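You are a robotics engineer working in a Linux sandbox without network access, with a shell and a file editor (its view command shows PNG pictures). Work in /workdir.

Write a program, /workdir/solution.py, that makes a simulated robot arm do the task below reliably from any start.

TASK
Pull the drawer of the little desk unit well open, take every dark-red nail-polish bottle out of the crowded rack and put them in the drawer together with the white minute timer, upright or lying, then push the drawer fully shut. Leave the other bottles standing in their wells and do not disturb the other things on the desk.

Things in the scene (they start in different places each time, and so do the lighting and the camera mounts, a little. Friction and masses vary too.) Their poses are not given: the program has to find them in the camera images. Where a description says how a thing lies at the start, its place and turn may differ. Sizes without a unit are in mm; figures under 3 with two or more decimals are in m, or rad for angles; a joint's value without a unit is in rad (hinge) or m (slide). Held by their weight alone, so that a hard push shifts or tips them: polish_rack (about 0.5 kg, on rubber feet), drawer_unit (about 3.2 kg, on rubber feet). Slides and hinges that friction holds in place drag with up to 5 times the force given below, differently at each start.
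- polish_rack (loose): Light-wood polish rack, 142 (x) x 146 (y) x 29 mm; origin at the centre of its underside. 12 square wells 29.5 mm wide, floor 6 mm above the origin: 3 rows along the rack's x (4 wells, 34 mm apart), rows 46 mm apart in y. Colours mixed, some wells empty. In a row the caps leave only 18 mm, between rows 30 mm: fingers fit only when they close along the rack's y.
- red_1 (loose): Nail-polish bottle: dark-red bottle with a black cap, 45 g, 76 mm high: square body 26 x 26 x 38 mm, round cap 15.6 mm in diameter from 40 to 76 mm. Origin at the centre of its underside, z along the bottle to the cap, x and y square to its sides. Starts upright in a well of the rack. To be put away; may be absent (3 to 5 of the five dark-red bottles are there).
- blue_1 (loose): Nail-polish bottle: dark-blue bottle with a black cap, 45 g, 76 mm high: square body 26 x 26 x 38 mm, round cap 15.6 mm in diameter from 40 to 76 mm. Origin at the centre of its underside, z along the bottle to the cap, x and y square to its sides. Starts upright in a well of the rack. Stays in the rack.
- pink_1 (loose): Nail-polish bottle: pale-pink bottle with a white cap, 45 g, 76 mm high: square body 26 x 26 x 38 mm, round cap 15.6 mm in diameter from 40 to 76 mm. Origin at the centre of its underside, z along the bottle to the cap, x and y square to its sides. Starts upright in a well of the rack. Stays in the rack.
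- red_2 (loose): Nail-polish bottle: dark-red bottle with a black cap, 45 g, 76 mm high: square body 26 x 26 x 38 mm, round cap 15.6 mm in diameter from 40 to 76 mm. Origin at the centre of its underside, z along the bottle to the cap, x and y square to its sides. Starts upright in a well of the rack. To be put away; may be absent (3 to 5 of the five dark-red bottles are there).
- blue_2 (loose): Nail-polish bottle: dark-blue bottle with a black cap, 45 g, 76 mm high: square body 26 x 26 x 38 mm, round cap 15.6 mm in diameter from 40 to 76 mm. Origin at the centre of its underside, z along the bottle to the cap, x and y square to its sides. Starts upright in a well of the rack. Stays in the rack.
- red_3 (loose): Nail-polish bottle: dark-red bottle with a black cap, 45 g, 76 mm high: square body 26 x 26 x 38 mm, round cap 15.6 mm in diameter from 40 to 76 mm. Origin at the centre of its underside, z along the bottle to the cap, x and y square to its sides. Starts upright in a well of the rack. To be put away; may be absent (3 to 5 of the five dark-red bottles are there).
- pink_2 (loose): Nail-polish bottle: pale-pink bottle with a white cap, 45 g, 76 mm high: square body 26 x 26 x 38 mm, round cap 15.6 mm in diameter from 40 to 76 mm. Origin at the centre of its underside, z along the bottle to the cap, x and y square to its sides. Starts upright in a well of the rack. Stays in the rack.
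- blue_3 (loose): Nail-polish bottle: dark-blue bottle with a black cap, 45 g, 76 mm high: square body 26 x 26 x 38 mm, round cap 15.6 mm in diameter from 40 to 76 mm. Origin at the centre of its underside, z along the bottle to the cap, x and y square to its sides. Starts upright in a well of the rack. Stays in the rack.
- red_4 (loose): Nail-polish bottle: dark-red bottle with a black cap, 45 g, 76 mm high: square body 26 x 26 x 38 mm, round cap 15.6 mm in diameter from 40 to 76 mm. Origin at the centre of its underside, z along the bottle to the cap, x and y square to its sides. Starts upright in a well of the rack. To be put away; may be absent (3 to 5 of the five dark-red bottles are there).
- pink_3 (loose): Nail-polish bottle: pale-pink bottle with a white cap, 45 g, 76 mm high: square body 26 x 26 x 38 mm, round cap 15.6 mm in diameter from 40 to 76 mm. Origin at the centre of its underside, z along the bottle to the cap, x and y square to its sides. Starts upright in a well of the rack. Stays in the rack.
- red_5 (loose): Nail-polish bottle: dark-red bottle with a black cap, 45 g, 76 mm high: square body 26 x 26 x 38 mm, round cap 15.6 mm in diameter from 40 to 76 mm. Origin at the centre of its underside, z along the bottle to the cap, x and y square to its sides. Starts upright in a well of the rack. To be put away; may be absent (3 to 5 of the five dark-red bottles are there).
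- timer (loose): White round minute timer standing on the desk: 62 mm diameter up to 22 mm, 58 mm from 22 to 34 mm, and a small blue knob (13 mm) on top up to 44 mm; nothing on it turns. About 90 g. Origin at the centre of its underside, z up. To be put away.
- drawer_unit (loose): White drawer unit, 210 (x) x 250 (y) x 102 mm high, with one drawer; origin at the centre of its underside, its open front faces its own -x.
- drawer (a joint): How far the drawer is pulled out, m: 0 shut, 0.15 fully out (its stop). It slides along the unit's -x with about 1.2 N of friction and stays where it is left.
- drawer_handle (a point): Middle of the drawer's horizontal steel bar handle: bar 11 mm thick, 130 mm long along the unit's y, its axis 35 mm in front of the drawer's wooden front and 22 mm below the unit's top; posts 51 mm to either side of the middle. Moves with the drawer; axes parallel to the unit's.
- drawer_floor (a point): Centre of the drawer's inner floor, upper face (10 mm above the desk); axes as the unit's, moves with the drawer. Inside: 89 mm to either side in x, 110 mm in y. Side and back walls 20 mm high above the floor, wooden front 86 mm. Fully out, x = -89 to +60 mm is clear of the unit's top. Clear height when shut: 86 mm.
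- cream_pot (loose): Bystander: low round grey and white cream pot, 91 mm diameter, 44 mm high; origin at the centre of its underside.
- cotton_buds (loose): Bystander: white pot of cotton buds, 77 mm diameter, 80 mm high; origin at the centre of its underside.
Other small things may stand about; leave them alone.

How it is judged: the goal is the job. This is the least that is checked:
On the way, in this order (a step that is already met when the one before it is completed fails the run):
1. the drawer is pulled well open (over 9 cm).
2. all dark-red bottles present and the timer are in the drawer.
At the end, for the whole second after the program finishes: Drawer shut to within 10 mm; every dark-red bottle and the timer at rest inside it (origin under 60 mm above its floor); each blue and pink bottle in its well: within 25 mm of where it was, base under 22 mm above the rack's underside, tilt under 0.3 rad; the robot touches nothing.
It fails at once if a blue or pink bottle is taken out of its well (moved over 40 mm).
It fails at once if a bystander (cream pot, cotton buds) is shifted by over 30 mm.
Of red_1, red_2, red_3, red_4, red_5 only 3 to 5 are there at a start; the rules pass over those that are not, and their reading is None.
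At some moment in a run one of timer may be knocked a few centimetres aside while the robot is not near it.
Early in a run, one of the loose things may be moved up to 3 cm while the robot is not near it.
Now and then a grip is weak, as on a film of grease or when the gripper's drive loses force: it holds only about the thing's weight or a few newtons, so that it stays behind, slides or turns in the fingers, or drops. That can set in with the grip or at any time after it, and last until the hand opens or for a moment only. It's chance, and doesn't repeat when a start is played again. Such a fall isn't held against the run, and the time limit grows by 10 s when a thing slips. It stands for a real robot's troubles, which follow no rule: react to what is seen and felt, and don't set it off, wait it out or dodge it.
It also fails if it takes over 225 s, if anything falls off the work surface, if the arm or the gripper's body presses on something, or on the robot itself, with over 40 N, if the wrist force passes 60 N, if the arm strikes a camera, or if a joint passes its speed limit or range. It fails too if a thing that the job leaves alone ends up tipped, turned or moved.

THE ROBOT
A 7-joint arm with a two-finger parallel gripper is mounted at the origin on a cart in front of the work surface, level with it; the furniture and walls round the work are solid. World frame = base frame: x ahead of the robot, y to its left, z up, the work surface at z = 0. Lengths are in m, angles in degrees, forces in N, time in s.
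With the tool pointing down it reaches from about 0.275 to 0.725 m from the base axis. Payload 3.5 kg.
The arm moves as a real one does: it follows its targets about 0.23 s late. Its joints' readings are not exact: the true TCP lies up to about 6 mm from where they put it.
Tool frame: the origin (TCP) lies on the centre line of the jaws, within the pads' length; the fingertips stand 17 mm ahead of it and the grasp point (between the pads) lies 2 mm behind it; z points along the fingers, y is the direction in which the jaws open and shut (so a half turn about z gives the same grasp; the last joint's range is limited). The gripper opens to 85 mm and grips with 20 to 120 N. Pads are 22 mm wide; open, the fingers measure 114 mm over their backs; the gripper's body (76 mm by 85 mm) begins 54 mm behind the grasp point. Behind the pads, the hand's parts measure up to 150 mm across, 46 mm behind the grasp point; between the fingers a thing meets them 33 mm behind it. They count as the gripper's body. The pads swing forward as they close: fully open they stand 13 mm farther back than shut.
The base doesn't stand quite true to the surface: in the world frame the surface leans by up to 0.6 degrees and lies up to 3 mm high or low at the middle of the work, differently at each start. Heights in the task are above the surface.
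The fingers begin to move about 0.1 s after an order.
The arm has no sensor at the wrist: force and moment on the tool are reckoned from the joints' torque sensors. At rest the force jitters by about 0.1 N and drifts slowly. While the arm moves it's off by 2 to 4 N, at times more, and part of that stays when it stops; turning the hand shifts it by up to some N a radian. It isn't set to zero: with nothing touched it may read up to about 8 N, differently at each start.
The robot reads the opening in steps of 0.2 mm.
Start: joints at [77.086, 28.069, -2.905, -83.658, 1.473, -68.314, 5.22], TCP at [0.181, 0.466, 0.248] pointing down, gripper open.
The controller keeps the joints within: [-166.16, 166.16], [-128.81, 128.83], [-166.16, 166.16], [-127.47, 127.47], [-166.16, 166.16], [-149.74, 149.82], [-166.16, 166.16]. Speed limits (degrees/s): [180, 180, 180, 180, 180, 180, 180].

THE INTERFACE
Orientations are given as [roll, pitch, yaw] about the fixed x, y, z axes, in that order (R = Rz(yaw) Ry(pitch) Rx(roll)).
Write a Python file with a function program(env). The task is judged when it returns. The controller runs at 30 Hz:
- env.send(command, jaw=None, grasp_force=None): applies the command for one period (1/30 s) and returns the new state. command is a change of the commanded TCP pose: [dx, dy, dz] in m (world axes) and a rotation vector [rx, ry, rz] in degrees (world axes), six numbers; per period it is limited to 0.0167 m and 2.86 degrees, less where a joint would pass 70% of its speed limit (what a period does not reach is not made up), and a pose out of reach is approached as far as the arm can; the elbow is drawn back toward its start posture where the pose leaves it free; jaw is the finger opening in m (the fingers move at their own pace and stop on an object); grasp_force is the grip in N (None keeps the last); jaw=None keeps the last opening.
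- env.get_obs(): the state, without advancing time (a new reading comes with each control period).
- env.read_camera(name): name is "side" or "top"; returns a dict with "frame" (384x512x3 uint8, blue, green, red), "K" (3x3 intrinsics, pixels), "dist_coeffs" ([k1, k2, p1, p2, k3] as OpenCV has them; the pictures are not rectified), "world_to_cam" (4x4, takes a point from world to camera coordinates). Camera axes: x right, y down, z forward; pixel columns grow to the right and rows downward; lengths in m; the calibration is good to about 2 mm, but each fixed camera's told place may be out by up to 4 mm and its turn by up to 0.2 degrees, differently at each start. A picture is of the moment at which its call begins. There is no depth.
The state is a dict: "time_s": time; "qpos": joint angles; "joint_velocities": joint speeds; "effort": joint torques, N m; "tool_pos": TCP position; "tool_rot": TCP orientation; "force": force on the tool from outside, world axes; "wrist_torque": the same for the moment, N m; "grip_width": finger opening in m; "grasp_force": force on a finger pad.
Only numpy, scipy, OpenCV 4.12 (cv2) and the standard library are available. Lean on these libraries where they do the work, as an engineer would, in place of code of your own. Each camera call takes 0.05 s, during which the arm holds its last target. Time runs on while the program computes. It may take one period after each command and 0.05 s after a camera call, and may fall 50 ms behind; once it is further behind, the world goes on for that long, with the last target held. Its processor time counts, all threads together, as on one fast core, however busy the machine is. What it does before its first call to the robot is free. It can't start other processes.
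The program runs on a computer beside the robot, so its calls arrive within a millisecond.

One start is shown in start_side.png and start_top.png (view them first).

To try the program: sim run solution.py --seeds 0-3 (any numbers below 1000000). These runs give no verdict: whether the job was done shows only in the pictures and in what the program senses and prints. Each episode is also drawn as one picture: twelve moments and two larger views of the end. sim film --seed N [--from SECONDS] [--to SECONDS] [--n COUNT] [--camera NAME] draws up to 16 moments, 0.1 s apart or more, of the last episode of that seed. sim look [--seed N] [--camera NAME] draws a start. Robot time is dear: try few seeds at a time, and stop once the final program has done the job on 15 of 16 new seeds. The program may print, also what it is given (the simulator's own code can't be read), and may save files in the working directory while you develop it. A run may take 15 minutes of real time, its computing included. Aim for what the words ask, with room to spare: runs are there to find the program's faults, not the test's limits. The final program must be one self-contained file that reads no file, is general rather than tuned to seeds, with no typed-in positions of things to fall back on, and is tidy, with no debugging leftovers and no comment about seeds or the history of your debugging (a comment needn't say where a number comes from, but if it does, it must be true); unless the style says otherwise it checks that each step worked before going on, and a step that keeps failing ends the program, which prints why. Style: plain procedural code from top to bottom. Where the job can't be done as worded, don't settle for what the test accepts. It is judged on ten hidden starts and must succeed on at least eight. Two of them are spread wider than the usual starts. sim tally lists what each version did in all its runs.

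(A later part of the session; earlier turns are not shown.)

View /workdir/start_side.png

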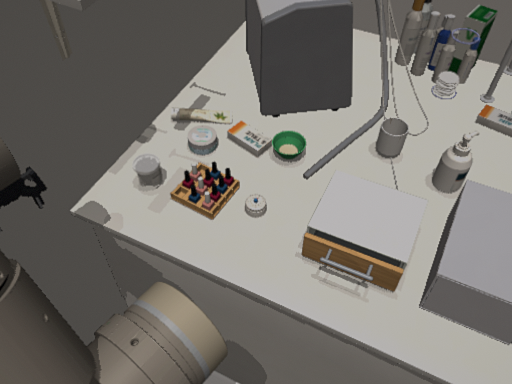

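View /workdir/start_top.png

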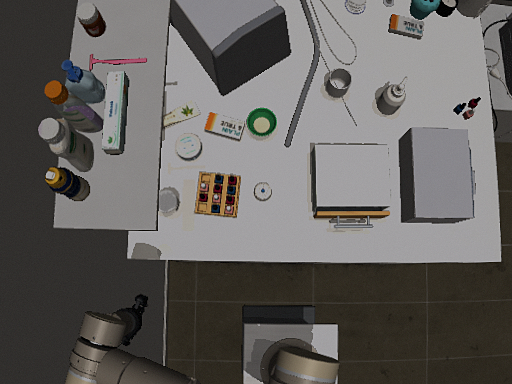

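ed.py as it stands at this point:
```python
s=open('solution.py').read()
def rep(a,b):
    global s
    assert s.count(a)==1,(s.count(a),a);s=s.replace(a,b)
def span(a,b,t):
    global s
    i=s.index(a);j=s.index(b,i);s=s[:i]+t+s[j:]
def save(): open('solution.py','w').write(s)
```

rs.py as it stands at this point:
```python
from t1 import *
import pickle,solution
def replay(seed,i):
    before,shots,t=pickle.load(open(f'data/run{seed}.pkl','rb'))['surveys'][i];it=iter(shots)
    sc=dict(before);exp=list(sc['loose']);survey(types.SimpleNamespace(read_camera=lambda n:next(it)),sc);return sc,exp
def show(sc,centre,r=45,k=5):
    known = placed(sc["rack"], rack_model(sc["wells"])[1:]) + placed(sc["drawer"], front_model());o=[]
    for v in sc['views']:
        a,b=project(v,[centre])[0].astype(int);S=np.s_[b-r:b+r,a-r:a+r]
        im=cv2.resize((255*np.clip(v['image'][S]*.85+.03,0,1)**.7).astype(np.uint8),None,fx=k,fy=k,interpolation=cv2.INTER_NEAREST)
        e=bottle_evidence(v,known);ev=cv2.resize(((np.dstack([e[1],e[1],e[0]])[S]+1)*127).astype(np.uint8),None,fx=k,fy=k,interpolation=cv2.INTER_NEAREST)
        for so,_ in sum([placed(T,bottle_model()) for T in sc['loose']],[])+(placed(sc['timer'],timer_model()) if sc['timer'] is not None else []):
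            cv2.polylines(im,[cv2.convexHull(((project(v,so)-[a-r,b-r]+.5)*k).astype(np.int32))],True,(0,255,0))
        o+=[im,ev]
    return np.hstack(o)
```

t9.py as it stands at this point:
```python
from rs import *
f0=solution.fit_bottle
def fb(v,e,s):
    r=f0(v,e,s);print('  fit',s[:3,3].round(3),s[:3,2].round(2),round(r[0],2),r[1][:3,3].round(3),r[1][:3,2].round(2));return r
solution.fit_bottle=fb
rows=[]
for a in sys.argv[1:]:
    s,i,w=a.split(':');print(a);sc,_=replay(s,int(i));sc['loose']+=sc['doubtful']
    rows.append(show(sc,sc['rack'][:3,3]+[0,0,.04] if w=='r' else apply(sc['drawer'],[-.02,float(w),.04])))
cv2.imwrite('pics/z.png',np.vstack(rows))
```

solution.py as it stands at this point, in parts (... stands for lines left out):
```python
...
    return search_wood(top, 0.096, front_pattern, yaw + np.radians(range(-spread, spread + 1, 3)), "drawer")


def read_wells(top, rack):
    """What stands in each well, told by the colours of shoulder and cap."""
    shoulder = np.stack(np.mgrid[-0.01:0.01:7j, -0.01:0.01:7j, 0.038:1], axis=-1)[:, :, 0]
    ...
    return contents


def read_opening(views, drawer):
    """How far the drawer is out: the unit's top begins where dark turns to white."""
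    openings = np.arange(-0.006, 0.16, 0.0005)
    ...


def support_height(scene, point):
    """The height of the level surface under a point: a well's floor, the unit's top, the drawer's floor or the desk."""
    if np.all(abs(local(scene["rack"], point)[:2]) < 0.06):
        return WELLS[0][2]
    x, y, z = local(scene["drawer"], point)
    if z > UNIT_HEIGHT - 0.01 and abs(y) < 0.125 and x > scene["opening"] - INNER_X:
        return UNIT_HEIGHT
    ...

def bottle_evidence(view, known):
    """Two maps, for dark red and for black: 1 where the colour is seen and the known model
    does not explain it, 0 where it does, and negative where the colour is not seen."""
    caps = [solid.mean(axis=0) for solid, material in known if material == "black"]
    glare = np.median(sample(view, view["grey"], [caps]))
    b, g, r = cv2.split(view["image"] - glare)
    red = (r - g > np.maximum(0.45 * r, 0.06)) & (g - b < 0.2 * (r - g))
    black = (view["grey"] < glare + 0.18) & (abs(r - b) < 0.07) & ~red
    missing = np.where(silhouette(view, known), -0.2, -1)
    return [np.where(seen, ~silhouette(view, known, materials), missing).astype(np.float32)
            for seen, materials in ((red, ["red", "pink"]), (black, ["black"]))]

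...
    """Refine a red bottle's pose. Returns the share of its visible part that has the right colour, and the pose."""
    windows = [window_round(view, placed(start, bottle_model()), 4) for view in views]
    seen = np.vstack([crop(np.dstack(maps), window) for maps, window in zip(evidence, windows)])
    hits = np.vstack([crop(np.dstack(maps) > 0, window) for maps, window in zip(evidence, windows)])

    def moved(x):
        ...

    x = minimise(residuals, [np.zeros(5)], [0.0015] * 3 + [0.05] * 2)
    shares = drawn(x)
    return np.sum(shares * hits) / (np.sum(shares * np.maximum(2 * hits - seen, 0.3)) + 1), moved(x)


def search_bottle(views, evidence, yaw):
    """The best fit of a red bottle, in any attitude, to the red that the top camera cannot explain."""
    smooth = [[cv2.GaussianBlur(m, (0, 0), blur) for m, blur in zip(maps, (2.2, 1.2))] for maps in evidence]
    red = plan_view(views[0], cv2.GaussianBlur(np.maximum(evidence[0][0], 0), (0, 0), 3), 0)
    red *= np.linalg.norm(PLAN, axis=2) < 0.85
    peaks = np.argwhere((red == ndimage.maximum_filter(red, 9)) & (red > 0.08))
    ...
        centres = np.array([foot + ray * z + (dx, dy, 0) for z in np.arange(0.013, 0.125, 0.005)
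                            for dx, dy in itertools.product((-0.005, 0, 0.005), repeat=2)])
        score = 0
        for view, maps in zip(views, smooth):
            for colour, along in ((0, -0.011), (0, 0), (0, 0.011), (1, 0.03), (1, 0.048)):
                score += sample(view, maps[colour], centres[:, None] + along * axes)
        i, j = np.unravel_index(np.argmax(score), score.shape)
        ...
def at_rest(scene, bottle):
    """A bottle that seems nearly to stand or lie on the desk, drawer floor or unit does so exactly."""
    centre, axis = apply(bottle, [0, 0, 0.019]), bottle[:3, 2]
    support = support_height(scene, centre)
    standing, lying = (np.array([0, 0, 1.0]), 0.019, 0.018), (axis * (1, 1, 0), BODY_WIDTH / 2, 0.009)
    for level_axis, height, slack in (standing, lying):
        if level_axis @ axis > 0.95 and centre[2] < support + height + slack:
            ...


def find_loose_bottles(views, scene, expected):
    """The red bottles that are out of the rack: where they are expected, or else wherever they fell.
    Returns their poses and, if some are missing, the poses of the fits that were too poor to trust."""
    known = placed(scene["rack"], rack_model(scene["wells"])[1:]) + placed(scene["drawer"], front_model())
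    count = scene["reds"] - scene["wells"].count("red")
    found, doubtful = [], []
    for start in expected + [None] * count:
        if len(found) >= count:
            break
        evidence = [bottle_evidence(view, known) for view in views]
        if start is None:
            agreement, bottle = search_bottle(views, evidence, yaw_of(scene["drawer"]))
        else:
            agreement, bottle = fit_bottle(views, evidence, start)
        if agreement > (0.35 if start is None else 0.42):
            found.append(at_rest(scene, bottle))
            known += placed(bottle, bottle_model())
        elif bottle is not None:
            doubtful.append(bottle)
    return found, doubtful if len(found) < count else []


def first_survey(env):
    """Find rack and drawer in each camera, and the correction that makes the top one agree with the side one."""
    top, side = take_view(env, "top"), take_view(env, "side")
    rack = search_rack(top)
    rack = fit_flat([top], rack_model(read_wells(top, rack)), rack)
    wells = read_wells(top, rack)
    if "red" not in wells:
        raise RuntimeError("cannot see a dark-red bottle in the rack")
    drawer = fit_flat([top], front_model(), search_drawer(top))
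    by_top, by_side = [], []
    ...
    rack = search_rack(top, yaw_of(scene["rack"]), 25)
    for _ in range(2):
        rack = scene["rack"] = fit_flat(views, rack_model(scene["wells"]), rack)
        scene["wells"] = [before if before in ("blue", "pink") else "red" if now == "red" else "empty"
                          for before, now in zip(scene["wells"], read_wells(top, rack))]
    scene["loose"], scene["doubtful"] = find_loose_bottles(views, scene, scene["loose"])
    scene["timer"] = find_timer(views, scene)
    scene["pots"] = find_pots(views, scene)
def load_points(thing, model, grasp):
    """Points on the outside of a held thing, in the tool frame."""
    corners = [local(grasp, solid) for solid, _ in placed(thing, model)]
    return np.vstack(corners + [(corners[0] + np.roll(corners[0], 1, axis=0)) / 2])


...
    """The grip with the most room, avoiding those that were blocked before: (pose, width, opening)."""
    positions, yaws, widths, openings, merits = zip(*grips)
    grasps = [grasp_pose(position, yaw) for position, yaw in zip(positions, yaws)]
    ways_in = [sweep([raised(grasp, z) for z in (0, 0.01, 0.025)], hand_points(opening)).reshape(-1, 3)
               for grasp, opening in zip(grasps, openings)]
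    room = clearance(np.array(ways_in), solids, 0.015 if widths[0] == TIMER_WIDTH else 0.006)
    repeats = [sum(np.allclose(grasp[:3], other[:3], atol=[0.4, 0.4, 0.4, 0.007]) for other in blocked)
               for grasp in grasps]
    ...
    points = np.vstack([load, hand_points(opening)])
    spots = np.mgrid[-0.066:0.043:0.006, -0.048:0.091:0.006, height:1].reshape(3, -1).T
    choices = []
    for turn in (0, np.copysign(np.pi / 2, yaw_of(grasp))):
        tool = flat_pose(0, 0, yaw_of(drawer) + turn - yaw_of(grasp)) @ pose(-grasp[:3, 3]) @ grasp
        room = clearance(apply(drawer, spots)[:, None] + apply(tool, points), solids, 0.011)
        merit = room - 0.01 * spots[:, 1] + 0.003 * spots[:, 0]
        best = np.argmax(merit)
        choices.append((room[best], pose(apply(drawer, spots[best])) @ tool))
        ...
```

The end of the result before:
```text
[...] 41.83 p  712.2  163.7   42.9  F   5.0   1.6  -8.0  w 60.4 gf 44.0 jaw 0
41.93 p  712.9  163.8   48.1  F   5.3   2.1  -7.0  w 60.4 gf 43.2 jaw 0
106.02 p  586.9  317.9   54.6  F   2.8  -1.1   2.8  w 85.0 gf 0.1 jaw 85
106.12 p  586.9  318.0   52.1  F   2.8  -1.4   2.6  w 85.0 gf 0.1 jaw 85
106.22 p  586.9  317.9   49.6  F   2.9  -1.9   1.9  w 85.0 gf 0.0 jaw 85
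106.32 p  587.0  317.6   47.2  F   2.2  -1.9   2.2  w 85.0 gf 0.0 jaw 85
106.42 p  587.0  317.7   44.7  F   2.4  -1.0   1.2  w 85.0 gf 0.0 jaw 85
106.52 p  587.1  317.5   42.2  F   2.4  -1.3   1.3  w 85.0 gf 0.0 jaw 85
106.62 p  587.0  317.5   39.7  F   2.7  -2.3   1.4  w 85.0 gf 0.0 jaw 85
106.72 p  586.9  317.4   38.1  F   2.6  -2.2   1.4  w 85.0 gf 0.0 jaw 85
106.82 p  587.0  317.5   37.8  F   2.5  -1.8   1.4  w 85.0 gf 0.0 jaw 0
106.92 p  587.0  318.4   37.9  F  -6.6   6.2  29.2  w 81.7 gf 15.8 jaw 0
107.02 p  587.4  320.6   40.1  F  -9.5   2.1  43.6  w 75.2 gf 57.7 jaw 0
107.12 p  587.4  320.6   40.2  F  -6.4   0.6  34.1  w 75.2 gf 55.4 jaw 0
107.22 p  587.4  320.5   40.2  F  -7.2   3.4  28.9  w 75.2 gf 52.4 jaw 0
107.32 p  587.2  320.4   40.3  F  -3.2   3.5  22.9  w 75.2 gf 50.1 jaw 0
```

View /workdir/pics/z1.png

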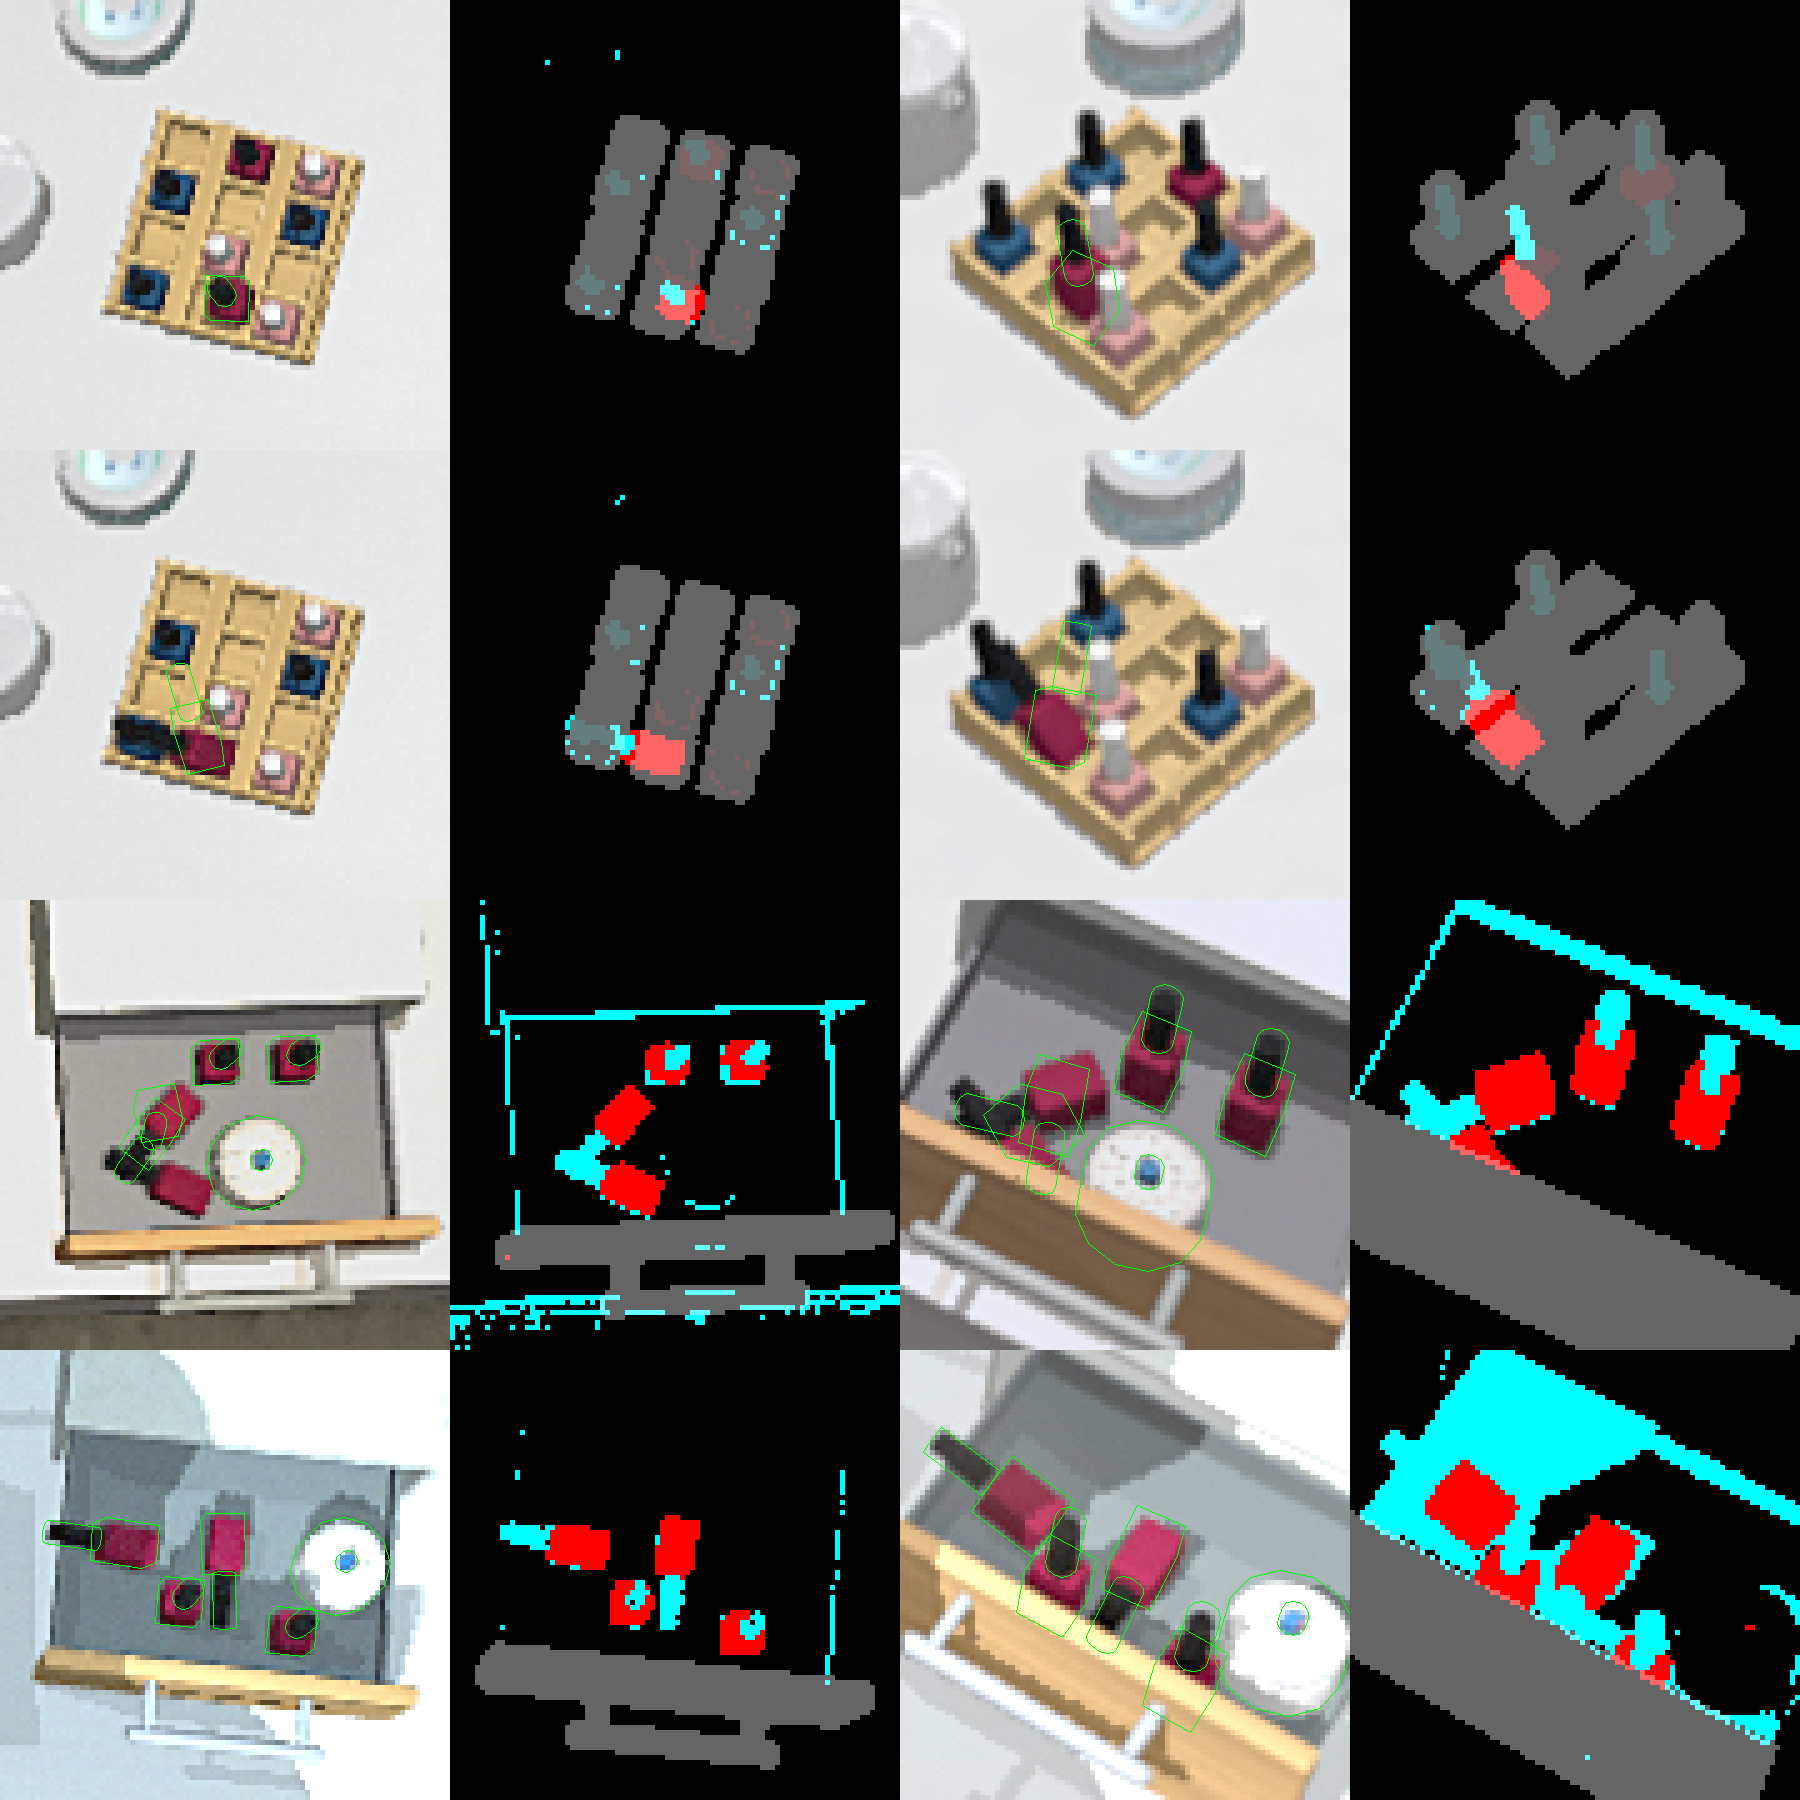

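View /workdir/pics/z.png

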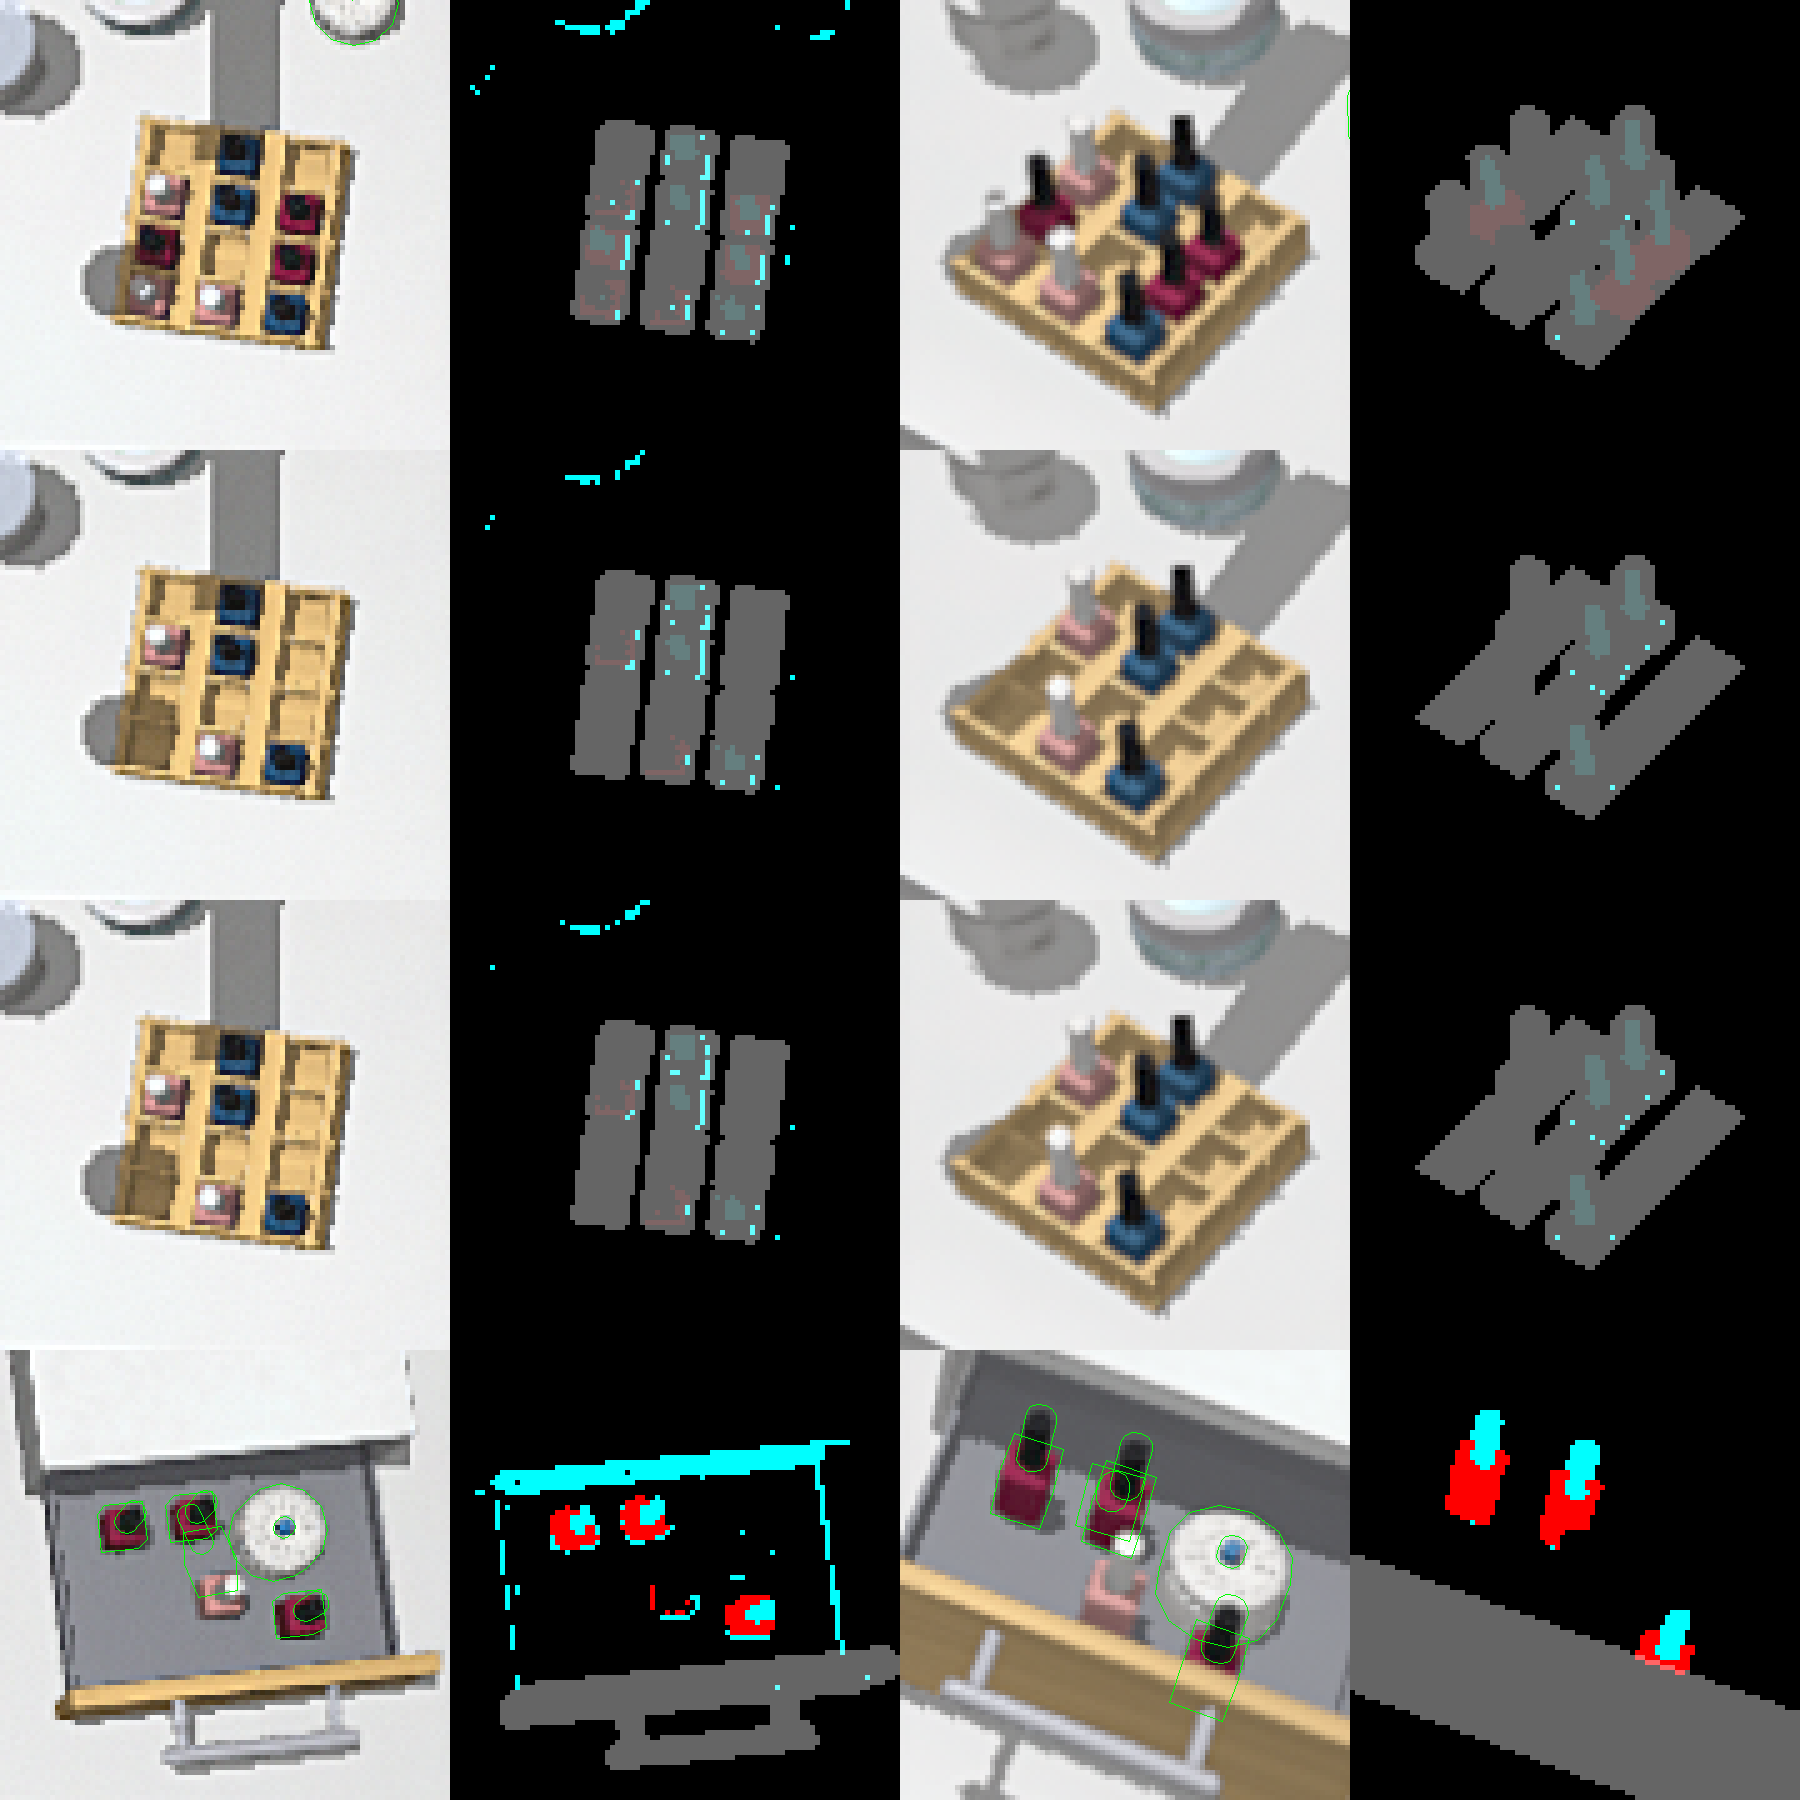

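```bash
cd /workdir; export OPENBLAS_NUM_THREADS=1; python3 - <<'E'
from ed import *
span("def read_wells","def read_opening",'''def well_colours(top, rack):
    """For each well, the colours where a bottle's shoulder and the top of its cap would be."""
    patch = np.mgrid[-0.01:0.01:7j, -0.01:0.01:7j, 0.038:1].reshape(3, -1).T
    wells = np.array(WELLS)[:, None]
    shoulders = sample(top, top["image"], apply(rack, wells + patch))
    caps = sample(top, top["image"], apply(rack, wells + patch * (0.4, 0.4, 1.9)))
    return shoulders.mean(axis=1).T, np.median(caps, axis=1).T


def find_blue_and_pink(top, rack):
    """The wells of the three blue and the three pink bottles, ranked by ratios that shadows do not change."""
    (b, _, r), (cap_b, _, _) = well_colours(top, rack)
    by_blueness = np.argsort((r - b) / (r + b + 0.05))
    by_white_cap = sorted(by_blueness[3:], key=lambda i: -cap_b[i] / (r[i] + 0.05))
    return ["blue" if i in by_blueness[:3] else "pink" if i in by_white_cap[:3] else "empty"
            for i in range(len(WELLS))]


def read_wells(top, rack, before=None):
    """What stands in each well. Blue and pink bottles stay where they were before."""
    (b, g, r), (_, cap_g, cap_r) = well_colours(top, rack)
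    red = (r - g > 0.03) & (g - b < 0.22 * (r - b)) & (cap_r - cap_g < 0.6 * (r - g)) & (cap_g < 0.9 * r)
    return [colour if colour in ("blue", "pink") else "red" if is_red else "empty"
            for colour, is_red in zip(before or find_blue_and_pink(top, rack), red)]


''')
span('        scene["wells"] = [before if','    scene["loose"], scene','''        scene["wells"] = read_wells(top, rack, scene["wells"])
    scene["reds"] = max(scene["reds"], scene["wells"].count("red"))
''')
rep('''    if "red" not in wells:
        raise RuntimeError("cannot see a dark-red bottle in the rack")''','''    if not 3 <= wells.count("red") <= 5:
        raise RuntimeError(f"{wells.count('red')} bottles look dark red, but there should be 3 to 5")''')
rep('''    if np.all(abs(local(scene["rack"], point)[:2]) < 0.06):
        return WELLS[0][2]
''','');rep("a well's floor, the unit's top","the unit's top")
rep('''    support = support_height(scene, centre)
''','''    if np.all(abs(local(scene["rack"], centre)[:2]) < 0.07):
        return bottle
    support = support_height(scene, centre)
''')
rep("glare + 0.18)","glare + max(0.08, 0.18 - 0.4 * glare))")
rep("np.where(seen, ~silhouette(view, known, materials), missing)","np.where(seen, 1 - 0.7 * silhouette(view, known, materials), missing)")
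rep("does not explain it, 0 where it does","does not explain it, less where it does")
rep("np.dstack(maps) > 0, window","np.dstack(maps).clip(0), window")
rep("np.maximum(2 * hits - seen, 0.3)","np.maximum(2 * hits - seen, 0.5)")
rep("np.maximum(evidence[0][0], 0)","np.float32(evidence[0][0] == 1)")
rep('''        score = 0
        for view, maps in zip(views, smooth):''','''        score = -10.0 * (centres[:, 2:] + 0.057 * axes[:, 2] < 0)     # the cap cannot be under the desk
        for view, maps in zip(views, smooth):''')
span("    found, doubtful = [], []","def first_survey",'''    found, doubtful = [], []
    for start in expected:
        if len(found) < count and start[2, 2] > 0.99 and is_stowed(scene, start, bottle_model()):
            agreement, bottle = fit_bottle(views, [bottle_evidence(view, known) for view in views], start)
            bottle = at_rest(scene, bottle)
            if agreement > 0.33 and bottle[2, 2] > 0.99 and np.linalg.norm((bottle - start)[:3, 3]) < 0.012:
                found.append(bottle)
                known += placed(bottle, bottle_model())
            else:
                doubtful.append(start)
    while len(found) < count:
        evidence = [bottle_evidence(view, known) for view in views]
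        agreement, bottle = search_bottle(views, evidence, yaw_of(scene["drawer"]))
        if agreement < 0.38:
            return found, doubtful + [bottle] * (agreement > 0.2)
        found.append(at_rest(scene, bottle))
        known += placed(bottle, bottle_model())
    return found, []


''')
rep("[bottle] * (agreement > 0.2)","([bottle] if agreement > 0.2 else [])")
rep("where they are expected, or else wherever they fell","standing where they were put, or else wherever they fell")
span("    ways_in = [sweep","    room = clearance(np.array(ways_in)",'''    ways_in = [np.vstack([*sweep([raised(grasp, z) for z in (0, 0.01, 0.025)], hand_points(opening)),
                          apply(grasp, hand_points(width))])
               for grasp, width, opening in zip(grasps, widths, openings)]
''')
span("    for turn in (0, np.copysign","        merit = room - 0.01",'''    for turn in np.radians([0, 30, -30, 60, -60, 90, -90]):
        if abs(yaw_of(drawer) + turn - yaw_of(grasp)) > np.radians(150):
            continue
        tool = flat_pose(0, 0, yaw_of(drawer) + turn - yaw_of(grasp)) @ pose(-grasp[:3, 3]) @ grasp
        room = clearance(apply(drawer, spots)[:, None] + apply(tool, points), solids, 0.011)
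        across = spots[:, 1:2] + apply(tool, load) @ drawer[:3, 1]
        room = np.minimum(room, INNER_Y - 0.004 - abs(across).max(axis=1))
''')
rep("corners + [(corners[0] + np.roll(corners[0], 1, axis=0)) / 2]","corners + [(ends + np.roll(ends, step, axis=0)) / 2\n                                for ends, step in ((corners[0], 1), (corners[0], len(corners[0]) // 2))]")
save()
E
cat > t10.py <<'E'
from rs import *
import glob,re
S=[(s,first_survey(env_for(s))) for s in range(24)]+[(f,replay(re.findall(r'\d+',f)[0],0)[0]) for f in sorted(glob.glob('data/run???*.pkl'))]
M={}
for s,sc in S:
    top=sc['views'][0];w=np.array(read_wells(top,sc['rack']));w0=read_wells(top,search_rack(top));(b,g,r),(cb,cg,cr)=well_colours(top,sc['rack'])
    if list(w)!=w0 or list(w)!=sc['wells']: print(s,'differs',''.join(x[0] for x in w),''.join(x[0] for x in w0))
    for n,f in dict(blue=(r-b)/(r+b+.05),cap=cb/(r+.05),rg=r-g,hue=(g-b)/(r-b),capred=(cr-cg)/(r-g),capg=cg/r).items():
        for k in set(w): M.setdefault(n,{}).setdefault(str(k),[]).extend(f[w==k])
for n in M: print(n,{k:(round(float(min(v)),2),round(float(max(v)),2)) for k,v in M[n].items()})
E
python3 t10.py; python3 t9.py 104:6:r 104:11:r 105:11:0 106:10:0
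```

View /workdir/pics/z.png

```text
data/run108.pkl differs brrepebbprpe brrepebbprpe
blue {'pink': (0.1, 0.23), 'blue': (-0.66, -0.13), 'red': (0.2, 0.55), 'empty': (0.32, 0.53)}
cap {'pink': (1.0, 1.54), 'blue': (0.13, 0.8), 'red': (0.03, 0.52), 'empty': (0.18, 0.51)}
rg {'pink': (0.1, 0.24), 'blue': (-0.1, -0.02), 'red': (0.12, 0.32), 'empty': (0.09, 0.3)}
hue {'pink': (-0.07, 0.25), 'blue': (0.43, 0.61), 'red': (-0.44, -0.08), 'empty': (0.44, 0.8)}
capred {'pink': (-0.31, 0.32), 'blue': (-0.51, 0.21), 'red': (-0.12, 0.04), 'empty': (0.63, 1.48)}
capg {'pink': (1.07, 1.66), 'blue': (0.2, 1.33), 'red': (0.01, 0.6), 'empty': (0.41, 1.07)}
104:6:r
  fit [ 0.474 -0.003  0.035] [-0.92  0.   -0.38] 0.67 [0.478 0.007 0.008] [-0.98 -0.18 -0.04]
  fit [0.478 0.25  0.024] [ 0. -0.  1.] 0.65 [0.483 0.251 0.02 ] [0.06 0.07 1.  ]
  fit [0.478 0.25  0.024] [ 0. -0.  1.] 0.65 [0.483 0.251 0.02 ] [0.06 0.08 1.  ]
104:11:r
  fit [ 0.435 -0.196  0.01 ] [ 0. -0.  1.] 0.43 [ 0.436 -0.196  0.013] [-0.06  0.    1.  ]
  fit [ 0.501 -0.109  0.011] [-0.92  0.    0.38] 0.69 [ 0.503 -0.105  0.021] [-0.99 -0.08 -0.12]
  fit [0.481 0.259 0.02 ] [0.   0.38 0.92] 0.75 [0.488 0.26  0.02 ] [-0.06  0.55  0.83]
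  fit [ 0.501 -0.109  0.011] [-0.92  0.    0.38] 0.69 [ 0.503 -0.105  0.021] [-0.99 -0.08 -0.12]
105:11:0
  fit [ 0.518 -0.226  0.01 ] [0. 0. 1.] 0.68 [ 0.518 -0.226  0.013] [-0.03  0.    1.  ]
  fit [ 0.512 -0.173  0.01 ] [ 0. -0.  1.] 0.69 [ 0.517 -0.173  0.014] [-0.04  0.    1.  ]
  fit [ 0.422 -0.147  0.066] [ 0.44  0.55 -0.71] 0.59 [ 0.427 -0.151  0.077] [ 0.32  0.59 -0.74]
  fit [ 0.494 -0.152  0.011] [-0.71  0.59  0.38] 0.77 [ 0.497 -0.149  0.016] [-0.79  0.59  0.19]
  fit [ 0.418 -0.156  0.065] [ 0.46  0.8  -0.38] 0.53 [ 0.422 -0.153  0.066] [ 0.42  0.73 -0.54]
106:10:0
  fit [ 0.497 -0.207  0.01 ] [ 0. -0.  1.] 0.52 [ 0.498 -0.207  0.01 ] [-0.05 -0.    1.  ]
  fit [ 0.516 -0.131  0.01 ] [ 0. -0.  1.] 0.61 [ 0.517 -0.131  0.011] [-0.04 -0.    1.  ]
  fit [ 0.552 -0.112  0.011] [0.16 0.91 0.38] 0.79 [ 0.551 -0.115  0.021] [0.17 0.97 0.16]
  fit [ 0.576 -0.161  0.006] [-0.92  0.    0.38] 0.77 [ 0.575 -0.163  0.02 ] [-0.99  0.06 -0.09]
  fit [ 0.576 -0.161  0.006] [-0.92  0.    0.38] 0.76 [ 0.574 -0.164  0.021] [-0.99  0.07 -0.08]
```

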